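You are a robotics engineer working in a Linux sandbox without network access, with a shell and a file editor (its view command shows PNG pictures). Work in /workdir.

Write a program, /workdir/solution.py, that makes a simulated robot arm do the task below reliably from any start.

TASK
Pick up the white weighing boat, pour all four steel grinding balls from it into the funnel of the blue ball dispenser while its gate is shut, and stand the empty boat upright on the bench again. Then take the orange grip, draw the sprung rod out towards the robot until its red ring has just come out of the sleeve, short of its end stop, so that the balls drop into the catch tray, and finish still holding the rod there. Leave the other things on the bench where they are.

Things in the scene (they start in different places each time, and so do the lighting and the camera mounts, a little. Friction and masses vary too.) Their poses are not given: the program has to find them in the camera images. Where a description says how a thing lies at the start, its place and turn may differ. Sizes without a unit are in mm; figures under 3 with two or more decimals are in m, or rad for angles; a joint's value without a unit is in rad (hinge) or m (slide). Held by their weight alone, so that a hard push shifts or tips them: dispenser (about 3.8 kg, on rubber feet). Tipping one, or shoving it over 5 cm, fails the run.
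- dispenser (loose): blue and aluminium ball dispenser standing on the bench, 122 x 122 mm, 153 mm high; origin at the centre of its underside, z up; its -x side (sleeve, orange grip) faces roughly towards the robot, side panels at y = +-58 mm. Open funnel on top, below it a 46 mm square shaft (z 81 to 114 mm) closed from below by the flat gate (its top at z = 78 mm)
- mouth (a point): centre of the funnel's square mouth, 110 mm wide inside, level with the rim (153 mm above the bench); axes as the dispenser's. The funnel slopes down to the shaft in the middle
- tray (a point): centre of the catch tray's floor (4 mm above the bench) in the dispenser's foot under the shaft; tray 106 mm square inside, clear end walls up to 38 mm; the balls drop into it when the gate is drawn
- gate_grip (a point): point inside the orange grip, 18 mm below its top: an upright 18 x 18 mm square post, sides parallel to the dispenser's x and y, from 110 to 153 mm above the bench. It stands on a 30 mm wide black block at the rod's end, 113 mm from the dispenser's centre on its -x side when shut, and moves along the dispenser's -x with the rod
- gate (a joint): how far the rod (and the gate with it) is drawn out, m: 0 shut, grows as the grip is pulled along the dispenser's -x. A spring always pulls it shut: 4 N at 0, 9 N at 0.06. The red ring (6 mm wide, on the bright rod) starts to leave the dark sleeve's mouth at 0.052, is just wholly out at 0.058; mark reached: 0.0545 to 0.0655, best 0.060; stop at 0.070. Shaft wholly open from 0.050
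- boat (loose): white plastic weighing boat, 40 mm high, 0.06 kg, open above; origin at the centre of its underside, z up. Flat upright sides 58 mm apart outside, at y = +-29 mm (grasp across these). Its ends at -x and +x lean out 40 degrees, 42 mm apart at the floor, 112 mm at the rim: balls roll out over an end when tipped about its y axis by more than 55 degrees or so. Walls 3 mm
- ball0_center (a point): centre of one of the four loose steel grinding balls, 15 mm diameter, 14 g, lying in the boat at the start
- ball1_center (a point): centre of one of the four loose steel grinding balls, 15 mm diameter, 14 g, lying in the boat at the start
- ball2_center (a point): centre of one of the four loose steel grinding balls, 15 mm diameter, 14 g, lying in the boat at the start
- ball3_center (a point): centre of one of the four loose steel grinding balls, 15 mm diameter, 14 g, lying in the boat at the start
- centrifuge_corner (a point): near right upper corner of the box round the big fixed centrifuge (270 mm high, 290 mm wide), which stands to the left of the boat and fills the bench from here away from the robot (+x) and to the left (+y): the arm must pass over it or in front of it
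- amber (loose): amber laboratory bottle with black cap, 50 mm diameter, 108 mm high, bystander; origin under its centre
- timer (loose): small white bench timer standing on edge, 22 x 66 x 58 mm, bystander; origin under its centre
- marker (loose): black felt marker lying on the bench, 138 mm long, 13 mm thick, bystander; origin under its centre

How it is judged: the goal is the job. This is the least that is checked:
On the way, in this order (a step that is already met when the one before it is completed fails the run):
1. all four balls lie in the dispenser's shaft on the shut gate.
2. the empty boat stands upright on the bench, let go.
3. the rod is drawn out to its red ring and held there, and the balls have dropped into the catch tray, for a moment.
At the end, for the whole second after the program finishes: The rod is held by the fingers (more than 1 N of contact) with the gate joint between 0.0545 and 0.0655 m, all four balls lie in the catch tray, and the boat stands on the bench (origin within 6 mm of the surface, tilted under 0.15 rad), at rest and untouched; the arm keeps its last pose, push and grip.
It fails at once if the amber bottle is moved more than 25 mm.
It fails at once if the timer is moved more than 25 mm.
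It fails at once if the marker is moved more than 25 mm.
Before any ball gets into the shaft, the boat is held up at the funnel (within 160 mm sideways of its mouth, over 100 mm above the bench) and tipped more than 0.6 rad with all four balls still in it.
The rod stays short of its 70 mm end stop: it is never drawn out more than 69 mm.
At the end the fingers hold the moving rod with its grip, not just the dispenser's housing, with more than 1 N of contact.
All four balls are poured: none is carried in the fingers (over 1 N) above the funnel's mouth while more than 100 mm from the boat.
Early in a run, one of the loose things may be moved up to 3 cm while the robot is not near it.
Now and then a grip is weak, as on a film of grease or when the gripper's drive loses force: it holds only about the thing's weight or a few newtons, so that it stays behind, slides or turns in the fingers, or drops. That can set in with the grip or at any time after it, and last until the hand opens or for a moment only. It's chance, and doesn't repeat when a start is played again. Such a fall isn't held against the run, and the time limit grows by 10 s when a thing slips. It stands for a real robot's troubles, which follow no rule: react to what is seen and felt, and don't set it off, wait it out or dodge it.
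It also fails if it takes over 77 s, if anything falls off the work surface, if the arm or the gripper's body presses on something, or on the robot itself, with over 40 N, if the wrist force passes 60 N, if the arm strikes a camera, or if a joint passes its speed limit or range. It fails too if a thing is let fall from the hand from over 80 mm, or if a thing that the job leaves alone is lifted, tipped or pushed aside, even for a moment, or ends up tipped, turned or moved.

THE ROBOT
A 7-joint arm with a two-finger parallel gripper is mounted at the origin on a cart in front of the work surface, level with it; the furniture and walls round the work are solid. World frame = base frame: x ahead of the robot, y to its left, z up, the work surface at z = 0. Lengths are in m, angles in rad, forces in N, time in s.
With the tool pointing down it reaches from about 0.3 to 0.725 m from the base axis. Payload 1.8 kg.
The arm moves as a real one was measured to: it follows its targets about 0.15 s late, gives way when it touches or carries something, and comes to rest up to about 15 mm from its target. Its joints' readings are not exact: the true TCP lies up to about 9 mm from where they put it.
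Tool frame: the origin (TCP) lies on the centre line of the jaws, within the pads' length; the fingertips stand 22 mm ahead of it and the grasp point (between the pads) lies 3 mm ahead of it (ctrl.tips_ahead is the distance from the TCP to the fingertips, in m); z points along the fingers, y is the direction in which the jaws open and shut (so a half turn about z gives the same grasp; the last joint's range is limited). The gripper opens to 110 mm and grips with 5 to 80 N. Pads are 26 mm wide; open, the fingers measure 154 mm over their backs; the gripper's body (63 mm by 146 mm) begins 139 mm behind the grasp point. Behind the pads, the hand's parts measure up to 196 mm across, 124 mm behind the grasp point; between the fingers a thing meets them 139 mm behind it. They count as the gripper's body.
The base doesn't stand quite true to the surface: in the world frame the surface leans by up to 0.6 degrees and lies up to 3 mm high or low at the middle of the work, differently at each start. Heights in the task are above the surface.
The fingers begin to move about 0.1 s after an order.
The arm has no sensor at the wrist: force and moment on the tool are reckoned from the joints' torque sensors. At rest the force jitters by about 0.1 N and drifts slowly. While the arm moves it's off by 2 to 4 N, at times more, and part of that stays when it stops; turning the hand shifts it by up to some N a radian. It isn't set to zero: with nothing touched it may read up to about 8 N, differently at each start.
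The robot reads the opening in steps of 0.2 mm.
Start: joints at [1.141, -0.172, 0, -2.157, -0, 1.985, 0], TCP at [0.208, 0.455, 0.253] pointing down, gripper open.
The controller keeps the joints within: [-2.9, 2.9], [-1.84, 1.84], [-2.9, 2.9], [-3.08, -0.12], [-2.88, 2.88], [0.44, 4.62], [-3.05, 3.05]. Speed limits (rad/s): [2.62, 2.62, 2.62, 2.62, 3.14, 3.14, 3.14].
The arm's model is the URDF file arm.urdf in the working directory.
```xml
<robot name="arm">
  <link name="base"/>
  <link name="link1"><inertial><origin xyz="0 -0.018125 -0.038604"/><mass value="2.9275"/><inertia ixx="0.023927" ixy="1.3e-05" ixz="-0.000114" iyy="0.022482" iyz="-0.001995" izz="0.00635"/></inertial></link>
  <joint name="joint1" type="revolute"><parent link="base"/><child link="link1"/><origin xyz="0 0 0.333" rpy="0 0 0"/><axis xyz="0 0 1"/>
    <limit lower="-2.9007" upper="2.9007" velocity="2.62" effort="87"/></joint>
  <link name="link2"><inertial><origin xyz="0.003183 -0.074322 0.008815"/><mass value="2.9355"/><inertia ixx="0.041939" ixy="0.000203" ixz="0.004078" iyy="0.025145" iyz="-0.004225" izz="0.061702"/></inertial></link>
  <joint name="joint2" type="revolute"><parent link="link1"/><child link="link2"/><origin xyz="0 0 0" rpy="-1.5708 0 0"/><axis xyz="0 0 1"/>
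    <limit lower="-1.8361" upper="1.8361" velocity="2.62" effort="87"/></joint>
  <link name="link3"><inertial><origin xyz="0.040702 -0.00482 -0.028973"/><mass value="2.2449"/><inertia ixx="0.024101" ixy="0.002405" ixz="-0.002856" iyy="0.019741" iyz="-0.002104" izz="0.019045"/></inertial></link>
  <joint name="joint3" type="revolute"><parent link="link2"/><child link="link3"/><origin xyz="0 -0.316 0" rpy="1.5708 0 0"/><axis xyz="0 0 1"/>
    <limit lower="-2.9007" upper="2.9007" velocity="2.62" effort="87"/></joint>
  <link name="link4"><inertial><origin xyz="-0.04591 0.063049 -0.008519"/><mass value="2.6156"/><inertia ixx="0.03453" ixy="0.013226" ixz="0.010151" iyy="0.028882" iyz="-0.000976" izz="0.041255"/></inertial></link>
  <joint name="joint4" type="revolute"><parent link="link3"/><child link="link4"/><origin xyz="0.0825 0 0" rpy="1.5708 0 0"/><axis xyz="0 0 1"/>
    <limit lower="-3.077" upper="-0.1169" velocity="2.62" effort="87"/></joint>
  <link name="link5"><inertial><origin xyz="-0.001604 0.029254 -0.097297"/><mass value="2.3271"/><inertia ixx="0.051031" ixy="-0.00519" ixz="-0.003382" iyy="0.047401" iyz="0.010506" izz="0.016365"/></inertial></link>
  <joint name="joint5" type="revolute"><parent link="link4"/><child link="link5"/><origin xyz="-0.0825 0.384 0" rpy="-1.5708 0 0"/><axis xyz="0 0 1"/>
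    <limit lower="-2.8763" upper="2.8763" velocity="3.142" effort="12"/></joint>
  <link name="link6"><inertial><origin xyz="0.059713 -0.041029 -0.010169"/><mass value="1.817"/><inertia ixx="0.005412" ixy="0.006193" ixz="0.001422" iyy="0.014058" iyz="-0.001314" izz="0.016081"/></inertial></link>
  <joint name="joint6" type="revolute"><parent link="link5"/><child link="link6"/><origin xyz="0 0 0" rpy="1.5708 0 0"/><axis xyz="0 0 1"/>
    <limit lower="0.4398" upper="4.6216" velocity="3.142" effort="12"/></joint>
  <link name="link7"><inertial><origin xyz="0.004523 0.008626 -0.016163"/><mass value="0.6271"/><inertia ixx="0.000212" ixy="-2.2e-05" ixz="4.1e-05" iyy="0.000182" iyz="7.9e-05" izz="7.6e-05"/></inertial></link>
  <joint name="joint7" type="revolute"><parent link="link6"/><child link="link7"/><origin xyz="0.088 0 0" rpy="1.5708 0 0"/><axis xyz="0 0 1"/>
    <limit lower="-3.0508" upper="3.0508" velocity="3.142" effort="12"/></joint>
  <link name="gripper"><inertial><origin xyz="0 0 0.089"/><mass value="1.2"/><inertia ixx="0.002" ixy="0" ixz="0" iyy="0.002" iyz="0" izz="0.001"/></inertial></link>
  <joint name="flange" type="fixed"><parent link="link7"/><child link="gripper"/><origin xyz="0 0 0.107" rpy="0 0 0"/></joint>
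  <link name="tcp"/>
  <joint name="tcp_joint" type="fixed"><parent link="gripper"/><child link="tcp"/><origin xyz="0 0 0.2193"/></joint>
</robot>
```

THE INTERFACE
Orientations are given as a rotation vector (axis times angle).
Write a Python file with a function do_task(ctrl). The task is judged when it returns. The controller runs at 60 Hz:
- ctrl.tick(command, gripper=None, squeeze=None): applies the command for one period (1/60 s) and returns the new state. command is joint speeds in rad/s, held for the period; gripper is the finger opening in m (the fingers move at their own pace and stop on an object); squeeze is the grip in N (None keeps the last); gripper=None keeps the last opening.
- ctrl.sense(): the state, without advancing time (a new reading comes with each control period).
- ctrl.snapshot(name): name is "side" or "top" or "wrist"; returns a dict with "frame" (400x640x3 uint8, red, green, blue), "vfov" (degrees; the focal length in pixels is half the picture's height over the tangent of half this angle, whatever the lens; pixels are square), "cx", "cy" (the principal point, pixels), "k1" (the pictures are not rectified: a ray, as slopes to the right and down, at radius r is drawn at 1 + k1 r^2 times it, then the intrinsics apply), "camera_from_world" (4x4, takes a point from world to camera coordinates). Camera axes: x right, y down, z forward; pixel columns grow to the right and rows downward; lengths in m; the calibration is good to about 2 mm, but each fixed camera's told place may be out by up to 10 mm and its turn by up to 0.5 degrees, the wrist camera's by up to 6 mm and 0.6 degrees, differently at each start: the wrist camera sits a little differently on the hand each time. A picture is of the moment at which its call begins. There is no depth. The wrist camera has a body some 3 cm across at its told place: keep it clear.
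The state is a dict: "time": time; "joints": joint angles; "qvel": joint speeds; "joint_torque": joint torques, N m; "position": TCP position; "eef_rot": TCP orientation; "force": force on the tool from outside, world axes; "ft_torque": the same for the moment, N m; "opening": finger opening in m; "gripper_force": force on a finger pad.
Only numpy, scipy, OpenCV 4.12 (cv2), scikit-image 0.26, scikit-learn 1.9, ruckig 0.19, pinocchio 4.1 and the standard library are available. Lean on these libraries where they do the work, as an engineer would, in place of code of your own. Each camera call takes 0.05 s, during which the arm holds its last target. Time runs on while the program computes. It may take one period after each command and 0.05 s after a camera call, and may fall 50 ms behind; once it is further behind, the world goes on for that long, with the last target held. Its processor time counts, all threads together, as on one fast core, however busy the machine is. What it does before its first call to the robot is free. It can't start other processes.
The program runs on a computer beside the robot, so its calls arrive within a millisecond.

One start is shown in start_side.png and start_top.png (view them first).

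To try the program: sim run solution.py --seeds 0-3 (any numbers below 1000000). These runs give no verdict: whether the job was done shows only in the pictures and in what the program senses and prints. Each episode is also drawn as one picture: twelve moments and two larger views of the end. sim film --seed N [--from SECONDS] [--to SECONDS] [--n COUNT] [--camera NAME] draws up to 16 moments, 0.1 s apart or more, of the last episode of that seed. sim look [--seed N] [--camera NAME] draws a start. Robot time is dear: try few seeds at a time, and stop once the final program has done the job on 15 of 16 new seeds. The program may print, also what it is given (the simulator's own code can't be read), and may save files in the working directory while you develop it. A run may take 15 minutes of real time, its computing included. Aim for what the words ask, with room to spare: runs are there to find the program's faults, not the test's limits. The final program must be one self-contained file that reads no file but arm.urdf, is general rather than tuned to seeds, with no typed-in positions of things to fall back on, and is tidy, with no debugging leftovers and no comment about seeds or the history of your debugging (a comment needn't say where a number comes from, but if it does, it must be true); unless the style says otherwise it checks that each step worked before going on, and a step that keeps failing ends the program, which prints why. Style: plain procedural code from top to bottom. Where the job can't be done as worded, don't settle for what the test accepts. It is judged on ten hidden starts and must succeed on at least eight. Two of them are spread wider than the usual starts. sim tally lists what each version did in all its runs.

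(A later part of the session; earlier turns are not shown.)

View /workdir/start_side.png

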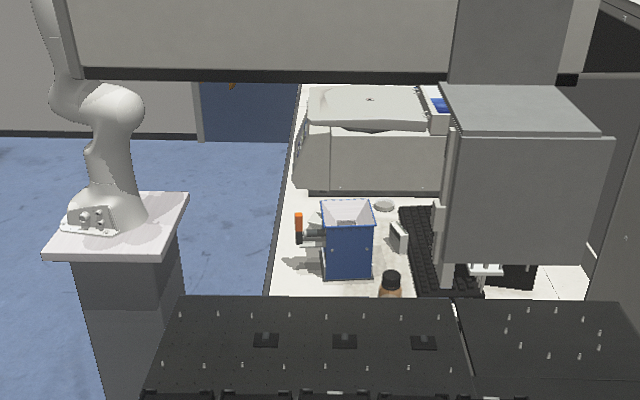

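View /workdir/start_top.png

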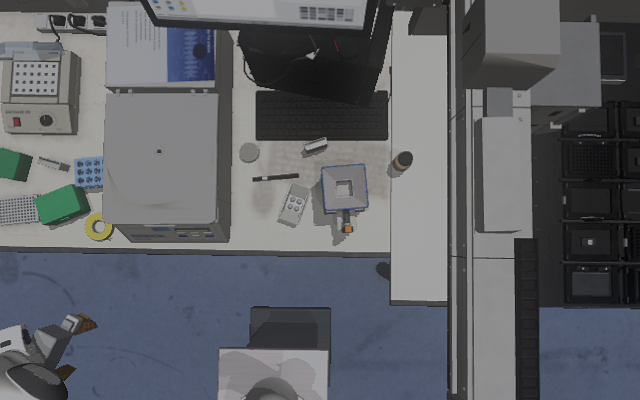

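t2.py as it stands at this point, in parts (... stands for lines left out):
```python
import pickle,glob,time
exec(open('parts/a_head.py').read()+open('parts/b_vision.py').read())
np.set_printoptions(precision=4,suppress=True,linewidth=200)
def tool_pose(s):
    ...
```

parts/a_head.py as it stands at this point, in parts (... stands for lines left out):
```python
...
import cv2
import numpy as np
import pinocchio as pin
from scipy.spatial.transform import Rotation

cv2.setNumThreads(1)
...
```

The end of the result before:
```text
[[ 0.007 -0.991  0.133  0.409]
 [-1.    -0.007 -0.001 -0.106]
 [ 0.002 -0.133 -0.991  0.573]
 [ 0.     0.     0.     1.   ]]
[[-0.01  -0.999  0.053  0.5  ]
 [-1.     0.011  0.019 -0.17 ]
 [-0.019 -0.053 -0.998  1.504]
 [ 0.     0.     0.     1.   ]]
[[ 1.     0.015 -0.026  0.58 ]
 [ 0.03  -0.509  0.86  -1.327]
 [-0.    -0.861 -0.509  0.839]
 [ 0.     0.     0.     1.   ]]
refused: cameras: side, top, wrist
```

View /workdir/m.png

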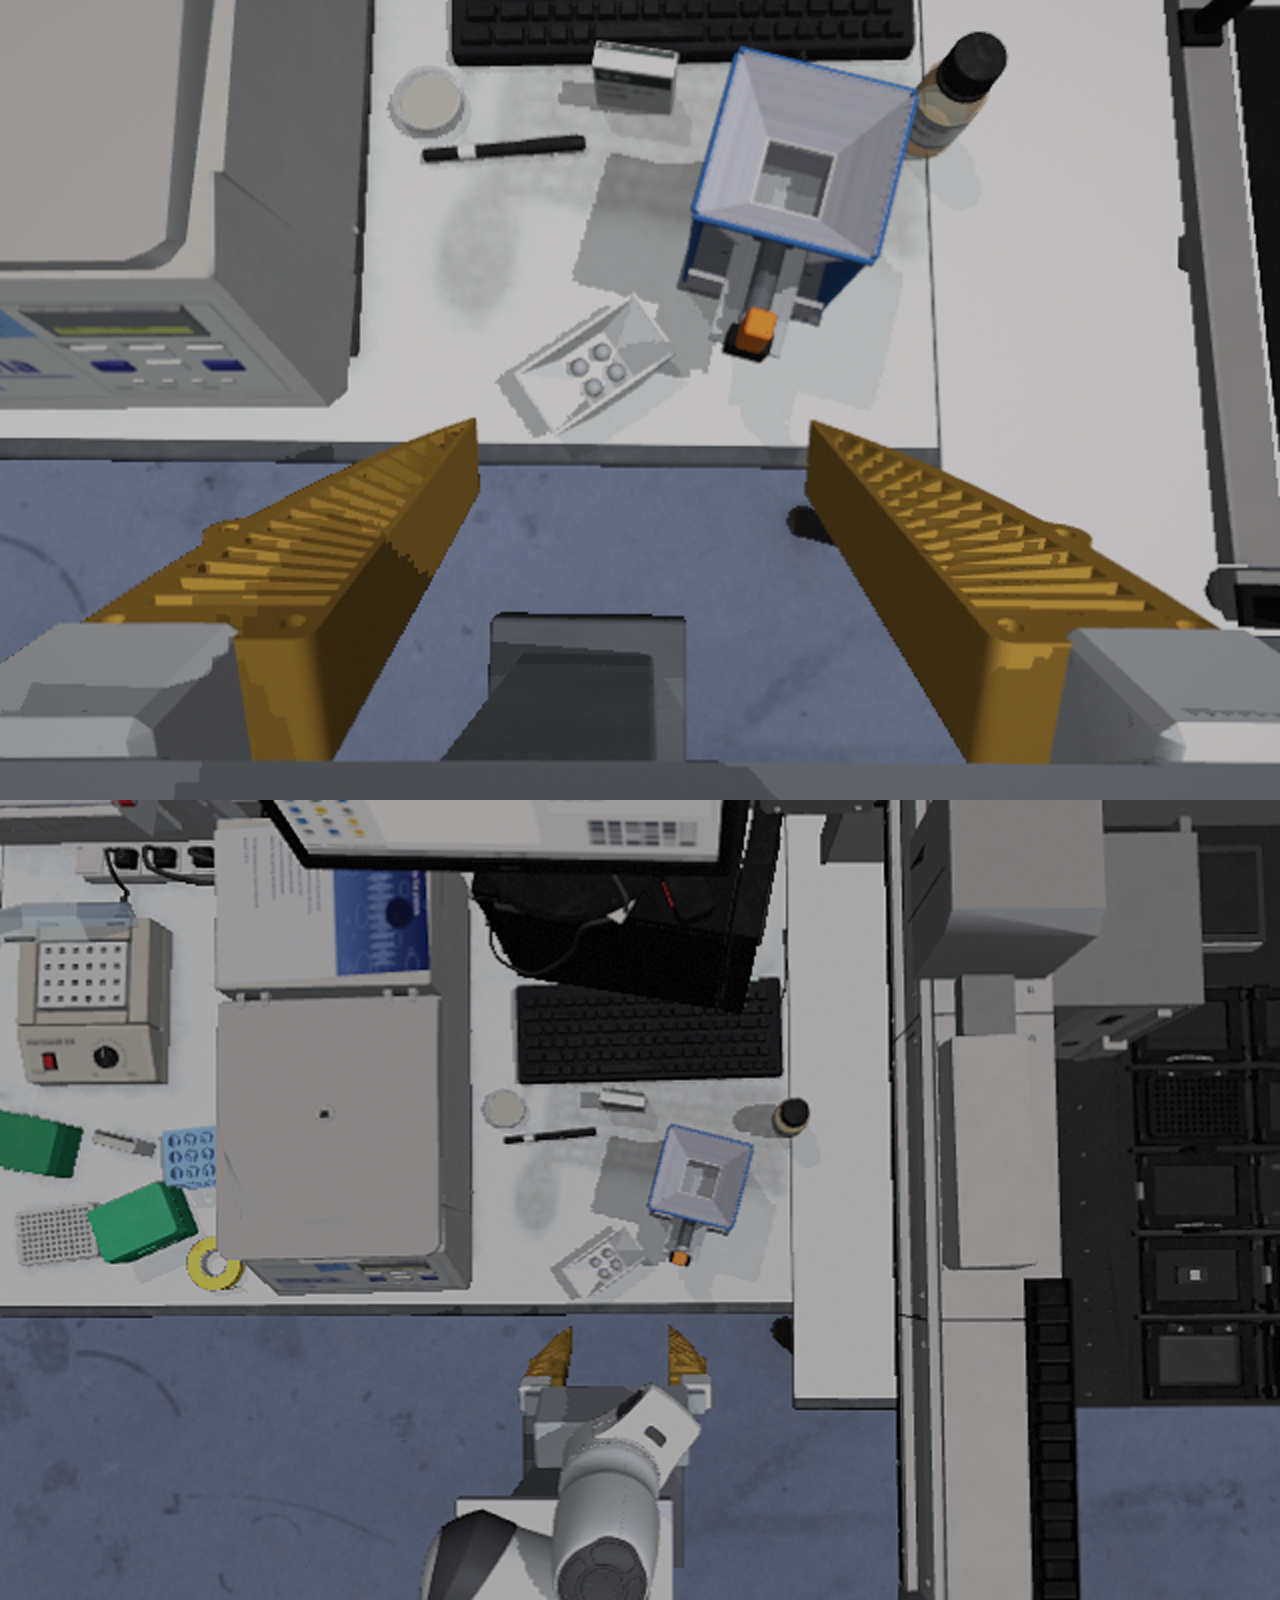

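```bash
cd /workdir; python - <<'E'
s=open('parts/b_vision.py').read()
s=s.replace("MOUTH = rectangle(0.055, 0.055, RIM_HEIGHT)","MOUTH = rectangle(0.058, 0.058, RIM_HEIGHT)")
s=s.replace("hollow_edges(rectangle(0.023, 0.023, 0.114), MOUTH) + loop_edges(rectangle(0.059, 0.059, RIM_HEIGHT - 0.001))","hollow_edges(rectangle(0.0235, 0.0235, 0.115), MOUTH) + loop_edges(rectangle(0.0615, 0.0615, RIM_HEIGHT - 0.001))")
s=s[:s.index("def outline_candidates")]+'''def map_distance(T, half_size):
    """Distance of each map cell from a rectangle centred on T."""
    local = (MAP - T[:2, 3]) @ T[:2, :2]
    return np.linalg.norm(np.maximum(np.abs(local) - half_size, 0), axis=-1)


def hidden_by(view, T, corners, z):
    """The map cells at height z that a convex thing covers in the picture."""
    mask = np.zeros(view["frame"].shape[:2], np.uint8)
    hull = cv2.convexHull(np.clip(project(view, apply(T, corners)), -5000, 5000).astype(np.int32))
    cv2.fillConvexPoly(mask, hull, 1)
    return sample(cv2.dilate(mask, np.ones((5, 5))), map_pixels(view, z)) > 0


def outline_candidates(model, view, allowed, count):
    """Likely poses of an upright thing, from the match of its top rectangle with the edges on the map."""
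    half_x, half_y, height = model["outline"]
    field = edge_field({"frame": sample(view["frame"], map_pixels(view, height)), "fields": {}}, 1.2)
    rim = np.array(loop_edges(rectangle(half_x - 0.001, half_y - 0.001, 0), spacing=0.006))
    margin = int(np.hypot(half_x, half_y) / CELL) + 2
    yaws = np.radians(np.arange(0, 180, 6))
    score = np.zeros((len(yaws),) + allowed.shape, np.float32)
    for k, yaw in enumerate(yaws):
        cells = np.round(apply(pose(yaw=yaw), rim[:, :3])[:, :2] / CELL).astype(int) + margin
        along_x = field @ np.float32([np.cos(2 * yaw), -np.sin(2 * yaw)])
        for axis, sign in ((0, 1), (1, -1)):
            along = np.pad(np.maximum(sign * along_x, 0), margin)
            for i, j in cells[np.abs(rim[:, 3 + axis]) > 0.5]:
                score[k] += along[i:i + allowed.shape[0], j:j + allowed.shape[1]]
    best_yaw, score = yaws[score.argmax(0)], score.max(0) * allowed
    candidates = []
    while len(candidates) < count and score.max() > 0:
        cell = np.unravel_index(score.argmax(), score.shape)
        candidates.append(pose([*MAP[cell], 0], best_yaw[cell]))
        score[np.hypot(*(MAP - MAP[cell]).T).T < 0.012] = 0
    return candidates


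def find_upright(model, view, allowed, count=8):
    """Pose and support of a thing that stands on the bench within the allowed map cells."""
    fits = [fit(model, guess, view, (0.004, 0.004, 0.003, 0, 0, 0.06), (3, 1.6, 1.6, 0.9, 0.9), 130)
            for guess in outline_candidates(model, view, allowed, count)]
    if not fits:
        return None, 0.0
    return fit(model, best_of(fits)[0], view, (0.002, 0.002, 0.004, 0, 0, 0.02))


def best_of(fits):
    return max(fits, key=lambda found: found[1])


def find_dispenser(top):
    """Rough pose from the top picture: an orange post with a funnel behind it."""
    hsv = cv2.cvtColor(sample(top["frame"], map_pixels(top, RIM_HEIGHT)), cv2.COLOR_RGB2HSV)
    _, labels, stats, _ = cv2.connectedComponentsWithStats(cv2.inRange(hsv, (5, 130, 70), (24, 255, 255)))
    fits = []
    for label in 1 + np.argsort(-stats[1:, cv2.CC_STAT_AREA])[:4]:
        post = MAP[labels == label].mean(0)
        for yaw in np.arctan2(post[1], post[0]) + np.radians(np.arange(-60, 61, 12)):
            guess = pose([*post, 0], yaw) @ pose([-POST_X, 0, 0])
            fits.append(fit(DISPENSER, guess, top, (0.004, 0.008, 0, 0, 0, 0.06), (1.6, 1.6, 0.9), 100))
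    if not fits:
        raise StepFailed("no orange grip is to be seen")
    return best_of(fits)[0]


def refit_dispenser(dispenser, view):
    """Pose and support in a wrist picture; the search also starts from around the last pose, as it may be stale."""
    starts = [(0, 0, 0)] + [(0.022 * np.cos(a), 0.022 * np.sin(a), 0) for a in np.arange(8) * np.pi / 4]
    rough = best_of(fit(DISPENSER, shifted(dispenser, start), view, (0.007, 0.007, 0.004, 0, 0, 0.06),
                        (6, 3, 3, 1.6, 1.6), 160) for start in starts)[0]
    return fit(DISPENSER, rough, view, (0.002, 0.002, 0.004, 0, 0, 0.015))


def find_bench(view, dispenser):
    """The bench's colour, its front edge (x) and the side of the centrifuge (y), which has a dark plinth."""
    flat = sample(view["frame"], map_pixels(view, 0)).astype(np.float32)
    grey = flat.mean(-1)
    xs, ys = MAP[:, 0, 0], MAP[0, :, 1]
    grey[hidden_by(view, dispenser, DISPENSER_CORNERS, 0) | (grey == 0)] = np.nan
    ahead = np.abs(ys - eye(view)[1]) < 0.11
    rise = np.nan_to_num(np.ma.median(np.ma.masked_invalid(grey[:, ahead]), 1).filled(np.nan))
    front = xs[2 + np.argmax((rise[4:] - rise[:-4]) * (rise[:-4] > 0) * (xs[2:-2] < dispenser[0, 3]))]
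    deep = (xs > front + 0.08) & (xs < front + 0.30)
    profile = np.percentile(np.nan_to_num(grey[deep], nan=255), 60, axis=0)
    left = ys > dispenser[1, 3]
    bright = np.nanpercentile(grey[deep], 70)
    darkest = profile[left].min()
    side = ys[np.argmax(left & (profile < darkest + 0.25 * (bright - darkest)))]
    colour = np.median(flat[deep][np.abs(grey[deep] - bright) < 5], 0)
    return {"colour": colour, "front": front, "side": side}


def box(T, half_size, top, bottom=-0.1):
    """An upright obstacle: the transform into its frame and its half sizes."""
    centre = pose([T[0, 3], T[1, 3], (top + bottom) / 2], heading(T))
    return inv(centre), np.array([*half_size, (top - bottom) / 2])


def blobs(mask, closing, least_area):
    """Pose and half sizes of the rectangle round each patch of map cells."""
    mask = cv2.morphologyEx(mask.astype(np.uint8), cv2.MORPH_CLOSE, np.ones((closing, closing)))
    count, labels, stats, _ = cv2.connectedComponentsWithStats(mask)
    for label in range(1, count):
        if stats[label, cv2.CC_STAT_AREA] * CELL ** 2 > least_area:
            centre, size, angle = cv2.minAreaRect(MAP[labels == label].astype(np.float32) * 1000)
            yield pose([centre[0] / 1000, centre[1] / 1000, 0], np.radians(angle)), np.array(size) / 2000 + CELL / 2


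def on_bench(scene, margin):
    """Map cells between the bench's edge and the centrifuge that the dispenser does not stand on."""
    return ((MAP[..., 0] > scene["front"] + margin) & (MAP[..., 1] < scene["side"] - margin)
            & (map_distance(scene["dispenser"], (0.061, 0.061)) > margin))


def find_bystanders(view, scene):
    """Boxes round the timer, the marker and the bottle, as far as they are in the picture."""
    boat, dispenser = scene["boat"], scene["dispenser"]

    def seen_at(z):
        colour = sample(view["frame"], map_pixels(view, z)) / scene["colour"]
        free = on_bench(scene, 0.006) & (colour.sum(-1) > 0) & ~hidden_by(view, boat, BOAT_CORNERS, z)
        return colour, free & ~hidden_by(view, dispenser, DISPENSER_CORNERS, z)

    found = []
    colour, free = seen_at(TIMER_SIZE[2])
    timer, support = find_upright(TIMER, view, free & (colour.mean(-1) > 0.5)
                                  & (map_distance(boat, (BOAT_LIP, BOAT_WIDTH / 2)) > 0.012), 6)
    colour, free = seen_at(0.007)
    if support > 0.25:
        found.append(box(timer, np.array(TIMER_SIZE[:2]) / 2 + 0.002, TIMER_SIZE[2]))
        free &= ~hidden_by(view, timer, np.vstack(TIMER_CORNERS), 0.007)
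    black = free & (colour.max(-1) < 0.42) & (colour[..., 0] < 1.4 * colour[..., 2])
    found += [box(T, half, 0.014) for T, half in blobs(black, 9, 2e-4) if 0.004 < half.min() < 0.012]
    colour, free = seen_at(0.035)
    hsv = cv2.cvtColor(np.float32(colour), cv2.COLOR_RGB2HSV)
    amber = free & (hsv[..., 0] < 45) & (hsv[..., 1] > 0.2) & ~hidden_by_fingers(view, 0.035)
    found += [box(T, (0.032, 0.032), 0.108) for T, half in blobs(amber, 15, 4e-4) if half.max() < 0.06]
    return found


def hidden_by_fingers(view, z):
    fingers = [hidden_by(view, view["tool"], hand_points(view["opening"], sides=(side,), body=False), z)
               for side in (-1, 1)]
    return fingers[0] | fingers[1]


'''
# single-view fit
s=s.replace("def fit(model, T, views, spread","def fit(model, T, view, spread").replace("the pictures support best","the picture supports best")
a=s.index("        score = np.zeros(tries)");b=s.index("        best = steps[")
s=s[:a]+'''        points, tangents = visible_edges(model, current, view)
        if len(points) == 0:
            return T, 0.0
        pixels = project(view, apply(current, points))
        tangents = project(view, apply(current, points + 1e-3 * tangents)) - pixels
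        slopes = np.array([project(view, apply(nudged(T, mean + h), points)) - pixels for h in 1e-4 * np.eye(6)])
        score = edge_support(view, blur, pixels + np.tensordot(steps - mean, slopes / 1e-4, 1), tangents).mean(1)
'''+s[b:]
s=s.replace("TIMER_CORNERS = [","DISPENSER_CORNERS = np.vstack([rectangle(*half, z, x) for half, x, heights in\n                               (((0.063, 0.063), 0, (0, RIM_HEIGHT)), ((0.012, 0.03), POST_X, (0.07, RIM_HEIGHT)))\n                               for z in heights])\nTIMER_CORNERS = [")
open('parts/b_vision.py','w').write(s)
E
cat > parts/c_motion.py <<'E'
# ---------------------------------------------------------------- kinematics and clearance

ROBOT = pin.buildModelFromUrdf("arm.urdf")
DATA = ROBOT.createData()
TCP = ROBOT.getFrameId("tcp")
LOWER, UPPER = ROBOT.lowerPositionLimit + 0.1, ROBOT.upperPositionLimit - 0.1
LOWER[3] = -2.85  # folded further, the wrist comes close to the shoulder

# The arm's working envelope in this cell: short of the computer, and clear of the machine and its beam.
ENVELOPE = [box(pose([1.31, 0, 0]), (0.5, 1.0), 1.5), box(pose([0.6, -1.02, 0]), (0.5, 0.5), 1.5),
            box(pose([0.6, -0.86, 0]), (0.5, 0.5), 1.5, 0.53)]


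def tool_pose(state):
    T = pose(state["position"])
    T[:3, :3] = pin.exp3(np.asarray(state["eef_rot"], float))
    return T


def hand_pose(position, yaw, pitch=0.0, roll=0.0):
    """Tool pose with the fingers down; a positive pitch leans the hand towards its camera's side."""
    return pose(position, yaw, pitch, np.pi + roll)


def solve_joints(T, q):
    """Joints near q that put the tool at T, or None if there are none within the limits."""
    q = q.copy()
    for iteration in range(30):
        jacobian = pin.computeFrameJacobian(ROBOT, DATA, q, TCP, pin.LOCAL_WORLD_ALIGNED)
        now = pin.updateFramePlacement(ROBOT, DATA, TCP)
        error = np.concatenate([T[:3, 3] - now.translation, pin.log3(T[:3, :3] @ now.rotation.T)])
        if error @ error < 1e-8:
            return q if (q > LOWER).all() and (q < UPPER).all() else None
        inverse = np.linalg.solve(jacobian @ jacobian.T + 1e-5 * np.eye(6), jacobian).T
        relax = np.zeros(7)
        if iteration == 0:
            relax[2] = -q[2] * min(0.3, 2 * np.linalg.norm(error))
        step = inverse @ (error - jacobian @ relax) + relax
        q += step * min(1.0, 0.3 / np.abs(step).max())
    return None


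def between(A, B):
    """Poses from A to B: straight, with yaw, pitch and roll changing evenly and yaw never passing half a turn."""
    ends = []
    for T in (A, B):
        roll, pitch, yaw = pin.rpy.matrixToRpy(T[:3, :3] @ np.diag([1.0, -1.0, -1.0]))
        bearing = np.arctan2(T[1, 3], T[0, 3])
        ends.append(np.r_[T[:3, 3], bearing + (yaw - bearing + np.pi) % (2 * np.pi) - np.pi, pitch, roll])
    change = np.abs(ends[1] - ends[0])
    count = 2 + int(max(change[:3].max() / 0.015, change[3:].max() / 0.1))
    return [hand_pose(row[:3], *row[3:]) for row in np.linspace(ends[0], ends[1], count)[1:]]


def tool_at(q):
    pin.forwardKinematics(ROBOT, DATA, q)
    return pin.updateFramePlacement(ROBOT, DATA, TCP).homogeneous.copy()


def joint_path(q, waypoints):
    """Joint samples that take the tool from q through the waypoints, or None if it cannot follow them."""
    path = [q]
    for A, B in zip([tool_at(q)] + waypoints, waypoints):
        for T in between(A, B):
            q = solve_joints(T, q)
            if q is None or np.abs(q - path[-1]).max() > 0.45:
                return None
            path.append(q)
    return np.array(path)


def hand_points(opening, sides=(-1, 1), body=True):
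    """Points on the outside of the tapered fingers, the gripper's body and the camera, in the tool frame."""
    behind = np.linspace(0, 0.15, 13)
    thickness = np.interp(behind, [0, 0.04, 0.08, 0.12], [0.009, 0.023, 0.039, 0.043])
    points = [[x, side * (opening / 2 + t), TIPS_AHEAD - s] for side in sides
              for s, t in zip(behind, thickness) for x in (-0.014, 0, 0.014)]
    points += [[x, side * opening / 2, TIPS_AHEAD - s] for side in sides for s in (0, 0.15) for x in (-0.014, 0.014)]
    if body:
        points += itertools.product((-0.032, 0.032), np.linspace(-0.073, 0.073, 5), (-0.136, -0.18, -0.22))
        points += itertools.product((0.06, 0.105), (-0.025, 0.025), (-0.18, -0.23))
        points += [[0.048 * np.cos(a), 0.048 * np.sin(a), z] for a in np.arange(8) * np.pi / 4 for z in (-0.25, -0.3)]
    return np.array(points)


def distances(points, boxes):
    """Signed distance of each point from the nearest box."""
    nearest = np.full(points.shape[:-1], np.inf)
    for to_box, half_size in boxes:
        outside = np.abs(apply(to_box, points)) - half_size
        x, y, z = np.moveaxis(outside, -1, 0)
        gap = np.sqrt(np.maximum(x, 0) ** 2 + np.maximum(y, 0) ** 2 + np.maximum(z, 0) ** 2)
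        nearest = np.minimum(nearest, gap + np.minimum(np.maximum(np.maximum(x, y), z), 0))
    return nearest


def clearances(poses, points, boxes):
    """For each pose, the least distance from the boxes of the points that move with it."""
    poses = np.asarray(poses)
    return distances(points @ poses[:, :3, :3].transpose(0, 2, 1) + poses[:, None, :3, 3], boxes).min(1)


def fixed_boxes(scene):
    return ENVELOPE + [box(pose([scene["front"] + 0.4, scene["side"] + 0.145, 0]), (0.39, 0.15), CENTRIFUGE_HEIGHT)]


def all_boxes(scene):
    dispenser = scene["dispenser"]
    top = dispenser[2, 3]
    return fixed_boxes(scene) + scene["bystanders"] + [
        box(dispenser, (0.062, 0.062), top + RIM_HEIGHT),
        box(dispenser @ pose([-0.092, 0, 0]), (0.032, 0.028), top + 0.11),
        box(dispenser @ pose([POST_X, 0, 0]), (0.01, 0.01), top + RIM_HEIGHT)]


def path_clearance(path, scene, opening):
    """Least distance of hand, wrist and forearm from the furniture, and of the wrist from the arm's own column."""
    tools, spheres = [], []
    for q in path[::-2]:
        tools.append(tool_at(q))
        elbow, wrist, flange = (DATA.oMi[joint].translation for joint in (4, 6, 7))
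        spheres += [flange.copy(), wrist.copy(), 0.75 * wrist + 0.25 * elbow]
    spheres = np.array(spheres)
    boxes = fixed_boxes(scene)
    return min(clearances(tools, hand_points(opening), boxes).min(), distances(spheres, boxes).min() - 0.065,
               np.hypot(spheres[:, 0], spheres[:, 1])[0::3].min() - 0.24)


def route(q, goal, scene, opening, least=0.012):
    """Joint path to a goal above the loose things: direct, or else over the centrifuge. None if neither is clear."""
    start = tool_at(q)
    options = [[goal]] + [[shifted(T, UP * max(0.001, z - T[2, 3])) for T in (start, goal)] + [goal] for z in (0.26, 0.32)]
    for waypoints in options:
        path = joint_path(q, waypoints)
        if path is not None and path_clearance(path, scene, opening) > min(
                least, path_clearance(path[:1], scene, opening) - 0.002):
            return path
    return None


# ---------------------------------------------------------------- motion

LAG_TICKS = 10
TRIM_RATE, TRIM_LIMIT, ERROR_GAIN = 4.0, 0.09, 0.5
JOINT_SPEED = np.array([1.4, 1.4, 1.4, 1.4, 1.8, 1.8, 2.1])


def connect(ctrl):
    state = ctrl.sense()
    return {"ctrl": ctrl, "state": state, "target": np.array(state["joints"]),
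            "mount": mount_correction(ctrl.snapshot("wrist"), state)}


def joints(arm):
    return np.array(arm["state"]["joints"])


def tool(arm):
    return tool_pose(arm["state"])


def wrist_view(arm):
    state = arm["state"] = arm["ctrl"].sense()
    view = make_view(arm["ctrl"].snapshot("wrist"), arm["mount"])
    view.update(tool=tool_pose(state), opening=state["opening"])
    return view


def wait(arm, seconds, opening=None, squeeze=None):
    for _ in range(max(1, round(seconds / DT))):
        arm["state"] = arm["ctrl"].tick(np.zeros(7), opening, squeeze)


def set_fingers(arm, opening, squeeze=None):
    """Order an opening and wait until the fingers have stopped."""
    wait(arm, 0.2, opening, squeeze)
    for _ in range(20):
        before = arm["state"]["opening"]
        wait(arm, 0.1)
        if abs(arm["state"]["opening"] - before) < 0.0005:
            break


def follow(arm, path, speed=0.35, turn_rate=2.0, tolerance=0.004, force_limit=25.0, interrupt=None):
    """Run along a joint path, trimming out the arm's sag and friction, and settle at its end.

    speed and turn_rate are the tool's peak rates. Returns False if it stopped early, because the force
    changed by more than force_limit or because interrupt() said so.
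    """
    tools = [tool_at(q) for q in path]
    steps = np.array([difference(A, B) for A, B in zip(tools, tools[1:])]) / (speed, turn_rate)
    steps = np.maximum(steps.max(1), (np.abs(np.diff(path, axis=0)) / JOINT_SPEED).max(1))
    progress = np.r_[0, np.cumsum(steps + 1e-6)]
    ticks = int(max(0.25, 1.57 * progress[-1], 1.2 * np.sqrt(progress[-1])) / DT)
    timing = progress[-1] * (1 - np.cos(np.linspace(0, np.pi, ticks))) / 2
    references = np.array([np.interp(timing, progress, column) for column in path.T]).T
    references = gaussian_filter1d(np.pad(references, ((4, 4), (0, 0)), "edge"), 2, axis=0, mode="nearest")
    trim = arm["target"] - path[0]
    rest_force = np.array(arm["state"]["force"])
    for i in range(len(references) + LAG_TICKS + 60):
        error = references[np.clip(i - LAG_TICKS, 0, len(references) - 1)] - joints(arm)
        trim = np.clip(trim + TRIM_RATE * DT * np.clip(error, -0.02, 0.02), -TRIM_LIMIT, TRIM_LIMIT)
        target = references[min(i, len(references) - 1)] + trim + ERROR_GAIN * error
        command = np.clip((target - arm["target"]) / DT, -1.15 * JOINT_SPEED, 1.15 * JOINT_SPEED)
        arm["target"] = arm["target"] + command * DT
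        arm["state"] = arm["ctrl"].tick(command)
        if np.linalg.norm(arm["state"]["force"] - rest_force) > force_limit or (interrupt and interrupt()):
            return False
        if i >= len(references) + LAG_TICKS:
            distance, angle = difference(tool(arm), tools[-1])
            if distance < tolerance and angle < 10 * tolerance and np.abs(arm["state"]["qvel"]).max() < 12 * tolerance:
                break
    return True


def move(arm, *waypoints, **options):
    path = joint_path(joints(arm), list(waypoints))
    if path is None:
        raise StepFailed(f"the arm cannot reach {np.round(waypoints[-1][:3, 3], 3)}")
    return follow(arm, path, **options)


def travel(arm, goal, scene, **options):
    path = route(joints(arm), goal, scene, arm["state"]["opening"], least=0.004)
    if path is None:
        raise StepFailed(f"there is no clear way to {np.round(goal[:3, 3], 3)}")
    return follow(arm, path, **options)


def at_height(T, z):
    return shifted(T, UP * (z - T[2, 3]))


E
sed -i 's/^from scipy.spatial.transform import Rotation/from scipy.ndimage import gaussian_filter1d\nfrom scipy.spatial.transform import Rotation/' parts/a_head.py
cat > parts/d_plan.py <<'E'
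# ---------------------------------------------------------------- planning

HOVER_HEIGHT = 0.215
POUR_TILT, LAST_SAFE_TILT = np.radians(76), np.radians(36)
BOAT_POINTS = BOAT["edges"][::2, :3]


def grasp_options(boat):
    """Tool poses across the boat's flat sides, each with its jaw opening and a cost for being awkward."""
    options = []
    for flip, pitch, roll, along, opening in itertools.product(
            (0, np.pi), np.radians(np.arange(-40, 41, 10)), np.radians([0, -6, 6, -11, 11, -16, 16]),
            (0, -0.01, 0.01), (0.086, 0.076, 0.070)):
        play = (opening - BOAT_WIDTH - 0.025 * abs(roll)) / 2
        if play < 0.004:
            continue
        T = hand_pose((0, 0, 0), flip, pitch, roll)
        tips = apply(T, rectangle(PAD_HALF_WIDTH, opening / 2, TIPS_AHEAD))
        rise = 0.008 - tips[:, 2].min()
        pad = apply(T, [0, 0, 0.008])
        offset = [along - pad[0], -T[1, 2] * (0.025 - rise) / T[2, 2], rise]
        cost = (0.05 * abs(roll) + 0.008 * abs(abs(pitch) - 0.35) + 0.3 * abs(along) + 0.6 * max(0, 0.012 - play))
        options.append((boat @ shifted(T, offset), opening, cost))
    return options


def in_hand(T, boat):
    """The boat's pose in the tool frame once the jaws have squared it up, its x axis along the tool's."""
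    local = inv(T) @ boat
    up = local[:3, 2]
    held = pose((0, 0, 0), pitch=np.arctan2(-up[0], -up[2])) @ pose(roll=np.pi)
    middle = apply(local, [0, 0, 0.025]) * (1, 0, 1)
    return shifted(held, middle - apply(held, [0, 0, 0.025]))


def pour_pose(scene, held, way, tipped):
    """Tool pose with the boat tipped over one end, that end just above the funnel and short of its centre."""
    yaw, end = way
    boat = pose(yaw=yaw, pitch=end * tipped)
    lip = apply(boat, [end * BOAT_LIP, 0, BOAT_HEIGHT])
    lowest = min(apply(boat, BOAT_CORNERS)[:, 2].min(), apply(boat @ inv(held), hand_points(BOAT_WIDTH, body=False))[:, 2].min())
    place = apply(scene["dispenser"], [0, 0, RIM_HEIGHT]) - end * 0.016 * np.array([np.cos(yaw), np.sin(yaw), 0])
    gap = np.interp(tipped, [0, LAST_SAFE_TILT], [0.026, 0.015])
    return shifted(boat, place - [lip[0], lip[1], lowest - gap]) @ inv(held)


def pour_waypoints(scene, held, way, start, stop):
    return [pour_pose(scene, held, way, tipped) for tipped in np.linspace(start, stop, 5)[1:]]


def plan_pour(scene, held, q):
    """The way to pour (the boat's yaw, and which end) that is within reach, clear and least strained; or None."""
    now = heading(tool_at(q))
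    ways = []
    for yaw, end in itertools.product(np.radians(np.arange(-165, 151, 15)), (-1, 1)):
        last = pour_pose(scene, held, (yaw, end), POUR_TILT)
        lean = np.arccos(-last[2, 2])
        wrist = apply(last, [0, 0, -0.33])
        room = min(distances(wrist, fixed_boxes(scene)), clearances([last], hand_points(BOAT_WIDTH), all_boxes(scene))[0] + 0.09)
        if lean < np.radians(84) and room > 0.08:
            strain = 6 * abs(np.hypot(*wrist[:2]) - 0.43) + 10 * max(0, 0.2 - room)
            ways.append((lean + strain + 0.25 * abs(yaw - now), (yaw, end)))
    for _, way in sorted(ways)[:12]:
        there = route(q, pour_pose(scene, held, way, 0), scene, BOAT_WIDTH)
        path = None if there is None else joint_path(there[-1], pour_waypoints(scene, held, way, 0, POUR_TILT))
        if path is not None and path_clearance(path, scene, BOAT_WIDTH) > 0.02:
            return way
    return None


def plan_grasp(scene, q, turning_cost):
    """Tool pose and opening for the roomiest grasp that the arm can reach and pour from."""
    options = grasp_options(scene["boat"])
    poses, openings, costs = (np.array(column) for column in zip(*options))
    room = np.zeros(len(options))
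    for opening in set(openings):
        room[openings == opening] = clearances(poses[openings == opening], hand_points(opening), all_boxes(scene))
    now = tool_at(q)
    costs += turning_cost * np.array([difference(T, now)[1] for T in poses])
    costs += 0.1 * np.maximum(0, np.hypot(*(poses[:, :2, 3] - 0.33 * poses[:, :2, 2]).T) - 0.62)
    costs -= np.minimum(room, 0.018) + np.minimum(room, 0.006)
    tried = set()
    for i in np.argsort(costs):
        kind = tuple(np.round(poses[i, :3, 0], 1))
        if room[i] < 0.001 or kind in tried:
            continue
        tried.add(kind)
        there = route(q, at_height(poses[i], HOVER_HEIGHT), scene, openings[i], least=0.006)
        down = None if there is None else joint_path(there[-1], [poses[i]])
        if (down is not None and path_clearance(down, scene, openings[i]) > 0.002
                and plan_pour(scene, in_hand(poses[i], scene["boat"]), there[-1])):
            return poses[i], openings[i]
    raise StepFailed("there is no room to grasp the boat")


def plan_set_down(scene, held, q):
    """Tool pose that stands the boat on free bench, at or near the place it came from."""
    boat = scene["boat"]
    now = heading(tool_at(q))
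    yaws = (heading(boat) + np.arange(12) * np.pi / 6 + np.pi) % (2 * np.pi) - np.pi
    shifts = np.arange(-0.12, 0.121, 0.03)
    options = [(pose(boat[:3, 3] + (x, y, 0), yaw) @ inv(held), 0.1 * np.hypot(x, y) + 0.003 * abs(yaw - now))
               for x, y, yaw in itertools.product(shifts, shifts + 0.03, yaws)
               if scene["front"] + 0.045 < boat[0, 3] + x < max(boat[0, 3], scene["dispenser"][0, 3]) + 0.04]
    poses, costs = (np.array(column) for column in zip(*options))
    room = clearances(poses, np.r_[hand_points(RELEASE_OPENING)[::2], apply(held, BOAT_POINTS[::2])], all_boxes(scene))
    for i in np.argsort(costs - np.minimum(room, 0.03))[:30]:
        there = route(q, carried(poses[i], held, scene), scene, BOAT_WIDTH)
        down = None if there is None else joint_path(there[-1], [poses[i]])
        if room[i] > 0.004 and down is not None and path_clearance(down, scene, RELEASE_OPENING) > 0.008:
            return poses[i]
    raise StepFailed("there is no room to set the boat down")


def carried(T, held, scene):
    """T raised until the boat passes over the dispenser."""
    return shifted(T, UP * (scene["dispenser"][2, 3] + RIM_HEIGHT + 0.026 - apply(T @ held, BOAT_CORNERS)[:, 2].min()))


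E
cat > parts/e_task.py <<'E'
# ---------------------------------------------------------------- the job

RELEASE_OPENING = 0.08
BOAT_SQUEEZE, POST_SQUEEZE = 30.0, 50.0
GATE_GOAL = 0.060


def report(arm, message):
    print(f"{arm['state']['time']:5.1f} s  {message}")


def survey(arm):
    """Look over the bench from above its front edge."""
    top = make_view(arm["ctrl"].snapshot("top"))
    rough = find_dispenser(top)
    lookout = hand_pose((0.41, np.clip(rough[1, 3] + 0.11, -0.16, -0.06), 0.36), 0, -0.42)
    q = solve_joints(lookout, joint_path(joints(arm), [lookout])[-1])
    follow(arm, np.linspace(joints(arm), q, 20), speed=0.8, tolerance=0.008)
    view = wrist_view(arm)
    dispenser, support = refit_dispenser(rough, view)
    report(arm, f"dispenser {dispenser[:3,3].round(4)} {support:.2f}")
    if support < 0.2:
        raise StepFailed("the dispenser is not where the top camera showed it")
    scene = {"dispenser": dispenser, **find_bench(view, dispenser)}
    scene["boat"], support = find_upright(BOAT, view, on_bench(scene, 0.012), 10)
    if support < 0.28:
        raise StepFailed("the boat is not to be seen")
    scene["bystanders"] = find_bystanders(view, scene)
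    report(arm, f"boat {scene['boat'][:3,3].round(4)} {support:.2f} {scene['front']:.3f} {scene['side']:.3f}")
    return scene


def look_again(arm, scene):
    """Update the boat and its neighbours from close by."""
    view = wrist_view(arm)
    dispenser, support = refit_dispenser(scene["dispenser"], view)
    if support > 0.3:
        scene["dispenser"] = dispenser
    report(arm, f"dispenser {dispenser[:3,3].round(4)} {support:.2f}")
    boat, support = find_upright(BOAT, view, on_bench(scene, 0.01) & (map_distance(scene["boat"], (0, 0)) < 0.07), 5)
    if support < 0.28:
        raise StepFailed("the boat is not where it was")
    scene["boat"] = boat
    report(arm, f"boat {scene['boat'][:3,3].round(4)} {support:.2f}")
    scene["bystanders"] = scene["bystanders"] + find_bystanders(view, scene)


def see_held(arm, held):
    """The boat's present pose in the tool frame (None if it is not in the jaws), and the picture."""
    view = wrist_view(arm)
    boat, support = fit(BOAT, view["tool"] @ held, view, (0.003, 0.001, 0.003, 0.01, 0.05, 0.01))
    d = inv(held) @ inv(view["tool"]) @ boat
    report(arm, f"held {d[:3,3].round(4)} {pin.log3(d[:3,:3]).round(3)} {support:.2f} balls {balls_in_boat(view, boat)} open {arm['state']['opening']:.4f} F {arm['state']['gripper_force']:.1f}")
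    return inv(view["tool"]) @ boat, view


def pick_boat(arm, scene):
    grasp, opening = plan_grasp(scene, joints(arm), 0.002)
    travel(arm, at_height(grasp, HOVER_HEIGHT), scene)
    look_again(arm, scene)
    grasp, opening = plan_grasp(scene, joints(arm), 0.01)
    report(arm, f"grasp {(inv(scene['boat'])@grasp)[:3,3].round(3)} rpy {np.degrees(pin.rpy.matrixToRpy(grasp[:3,:3])).round()} {opening} room {clearances([grasp],hand_points(opening),all_boxes(scene))}")
    wait(arm, DT, opening)
    if difference(tool(arm), at_height(grasp, HOVER_HEIGHT))[1] > 0.1:
        travel(arm, at_height(grasp, HOVER_HEIGHT), scene)
    move(arm, at_height(grasp, HOVER_HEIGHT - 0.02), shifted(grasp, 0.052 * UP), speed=0.25, tolerance=0.002)
    boat, support = fit(BOAT, scene["boat"], wrist_view(arm), (0.003, 0.003, 0.003, 0, 0, 0.02))
    report(arm, f"boat {boat[:3,3].round(4)} {support:.2f}")
    grasp = boat @ inv(scene["boat"]) @ grasp
    scene["boat"] = boat
    move(arm, shifted(grasp, 0.042 * UP), grasp, speed=0.1, tolerance=0.0015, force_limit=12)
    held = in_hand(tool(arm), boat)
    set_fingers(arm, 0.04, BOAT_SQUEEZE)
    held, _ = see_held(arm, held)
    move(arm, shifted(tool(arm), 0.02 * UP), speed=0.1)
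    held, _ = see_held(arm, held)
    move(arm, carried(tool(arm), held, scene), speed=0.25)
    held, _ = see_held(arm, held)
    return held


def pour(arm, scene, held):
    way = plan_pour(scene, held, joints(arm))
    report(arm, f"way {np.degrees(way[0]):.0f} {way[1]}")
    travel(arm, pour_pose(scene, held, way, 0), scene, speed=0.25, turn_rate=1.6)
    held, _ = see_held(arm, held)
    move(arm, *pour_waypoints(scene, held, way, 0, LAST_SAFE_TILT), turn_rate=0.9)
    held, _ = see_held(arm, held)
    move(arm, *pour_waypoints(scene, held, way, LAST_SAFE_TILT, POUR_TILT), turn_rate=0.5)
    wait(arm, 0.3)
    held, _ = see_held(arm, held)
    move(arm, *pour_waypoints(scene, held, way, POUR_TILT, 0), turn_rate=1.4)
    held, _ = see_held(arm, held)
    return held


def set_down(arm, scene, held):
    place = plan_set_down(scene, held, joints(arm))
    report(arm, f"place {(place@held)[:3,3].round(3)}")
    travel(arm, carried(place, held, scene), scene, speed=0.3)
    move(arm, shifted(place, 0.02 * UP), speed=0.25)
    held, _ = see_held(arm, held)
    move(arm, shifted(place, -0.002 * UP), speed=0.04, force_limit=6)
    scene["boat"] = tool(arm) @ held
    set_fingers(arm, RELEASE_OPENING)
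    move(arm, at_height(tool(arm), HOVER_HEIGHT))
    boat, support = fit(BOAT, scene["boat"], wrist_view(arm), (0.004, 0.004, 0.003, 0.02, 0.02, 0.04))
    report(arm, f"boat {boat[:3,3].round(4)} {support:.2f} tilt {tilt(boat):.3f}")


def draw_rod(arm, scene):
    travel(arm, scene["dispenser"] @ hand_pose((-0.02, 0, 0.21), 0, -0.35), scene)
    view = wrist_view(arm)
    scene["dispenser"], support = refit_dispenser(scene["dispenser"], view)
    dispenser = scene["dispenser"]
    report(arm, f"dispenser {dispenser[:3,3].round(4)} {support:.2f} balls {len(find_balls(view, dispenser, (0.018, 0.018), GATE_HEIGHT + BALL_RADIUS))}")
    grip = dispenser @ hand_pose((POST_X - 0.002, 0, 0.141), 0, -0.35)
    wait(arm, DT, 0.05)
    move(arm, at_height(grip, 0.2), tolerance=0.002)
    scene["dispenser"], support = fit(DISPENSER, dispenser, wrist_view(arm), (0.002, 0.002, 0.003, 0, 0, 0.015))
    dispenser = scene["dispenser"]
    report(arm, f"dispenser {dispenser[:3,3].round(4)} {support:.2f}")
    grip = dispenser @ hand_pose((POST_X - 0.002, 0, 0.141), 0, -0.35)
    move(arm, grip, speed=0.12, tolerance=0.0015, force_limit=12)
    set_fingers(arm, 0.0, POST_SQUEEZE)
    wrist_view(arm)
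    start = tool(arm)
    for drawn in (0.045, 0.06):
        move(arm, shifted(start, -drawn * dispenser[:3, 0]), speed=0.06, tolerance=0.001)
        wrist_view(arm)
        report(arm, f"drawn {(inv(dispenser)@tool(arm)-inv(dispenser)@start)[:3,3].round(4)} {arm['state']['opening']}")
    wait(arm, 0.5)
    wrist_view(arm)
    arm["ctrl"].snapshot("top")
    arm["ctrl"].snapshot("side")


def do_task(ctrl):
    try:
        arm = connect(ctrl)
        scene = survey(arm)
        held = pick_boat(arm, scene)
        held = pour(arm, scene, held)
        set_down(arm, scene, held)
        draw_rod(arm, scene)
    except StepFailed as failure:
        print(f"stopped: {failure}")
E
cat > parts/z_dev.py <<'E'


_real = do_task
def do_task(ctrl):
    import pickle, time, traceback
    log, pics = [], []
    class W:
        tips_ahead = ctrl.tips_ahead
        def sense(s): return ctrl.sense()
        def tick(s, c, gripper=None, squeeze=None):
            r = ctrl.tick(c, gripper, squeeze); log.append((np.array(c), gripper, r)); return r
        def snapshot(s, n):
            st = ctrl.sense(); r = ctrl.snapshot(n); pics.append((n, st, r)); return r
    try: _real(W())
    except Exception: print(traceback.format_exc()[-900:])
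    finally:
        pickle.dump((log, pics), open('data/last.pkl', 'wb'))
E
cat > build.sh <<'E'
cat parts/[a-e]_*.py > solution.py; cat solution.py parts/z_dev.py > dev_run.py
E
cat > run.sh <<'E'
sh build.sh; for s in "$@"; do rm -f data/last.pkl; sim run dev_run.py --seeds $s | grep -v '^1 run'; mv data/last.pkl data/r_$s.pkl; done
E
sh build.sh
cat > t5.py <<'E'
import pickle,glob,time
from solution import *
np.set_printoptions(precision=4,suppress=True,linewidth=200)
out=[]
def drawbox(im,b,v,c):
    T=inv(b[0]);h=b[1]
    for z in (h[2],-T[2,3]): cv2.polylines(im,[project(v,apply(T,rectangle(h[0],h[1],z))).astype(np.int32)],True,c)
for f in sorted(glob.glob('data/p2_*')):
    P=pickle.load(open(f,'rb'));t=time.time()
    c=mount_correction(P[0][2],P[0][1]);w=make_view(P[2][2],c);w.update(tool=tool_pose(P[2][1]),opening=.11)
    d,sd=refit_dispenser(find_dispenser(make_view(P[1][2])),w)
    sc={"dispenser":d,**find_bench(w,d)};sc['boat'],sb=find_upright(BOAT,w,on_bench(sc,.012),10);sc['bystanders']=find_bystanders(w,sc);t1=time.time()
    g,o=plan_grasp(sc,P[2][1]['joints'],.002);t2=time.time();h=in_hand(g,sc['boat'])
    q=route(P[2][1]['joints'],at_height(g,.21),sc,o,.004)[-1];way=plan_pour(sc,h,q);t3=time.time();pl=plan_set_down(sc,h,q);t4=time.time()
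    print(d[:3,3],round(sd,2),sc['boat'][:3,3],round(sb,2),'%.3f %.3f'%(sc['front'],sc['side']),np.degrees(pin.rpy.matrixToRpy(g[:3,:3])).round(),o,clearances([g],hand_points(o),all_boxes(sc)),np.degrees(way[0]).round(),way[1],(pl@h)[:3,3],np.diff([t,t1,t2,t3,t4]).round(2),np.abs(g@h-sc['boat'])[:3,3])
    im=w['frame'][...,::-1].copy()
    for b in all_boxes(sc)[3:]: drawbox(im,b,w,(0,255,0))
    drawbox(im,box(sc['boat'],(.056,.029),.04),w,(0,0,255));drawbox(im,box(pl@h,(.056,.029),.04),w,(255,0,0))
    out.append(im[:280])
cv2.imwrite('m.png',np.vstack([np.hstack(out[i:i+2]) for i in (0,2,4,6)]))
E
OMP_NUM_THREADS=1 python t5.py
```

View /workdir/m.png

```text
Traceback (most recent call last):
  File "/workdir/t5.py", line 13, in <module>
    g,o=plan_grasp(sc,P[2][1]['joints'],.002);t2=time.time();h=in_hand(g,sc['boat'])
        ~~~~~~~~~~^^^^^^^^^^^^^^^^^^^^^^^^^^^
  File "/workdir/solution.py", line 752, in plan_grasp
    raise StepFailed("there is no room to grasp the boat")
solution.StepFailed: there is no room to grasp the boat
```

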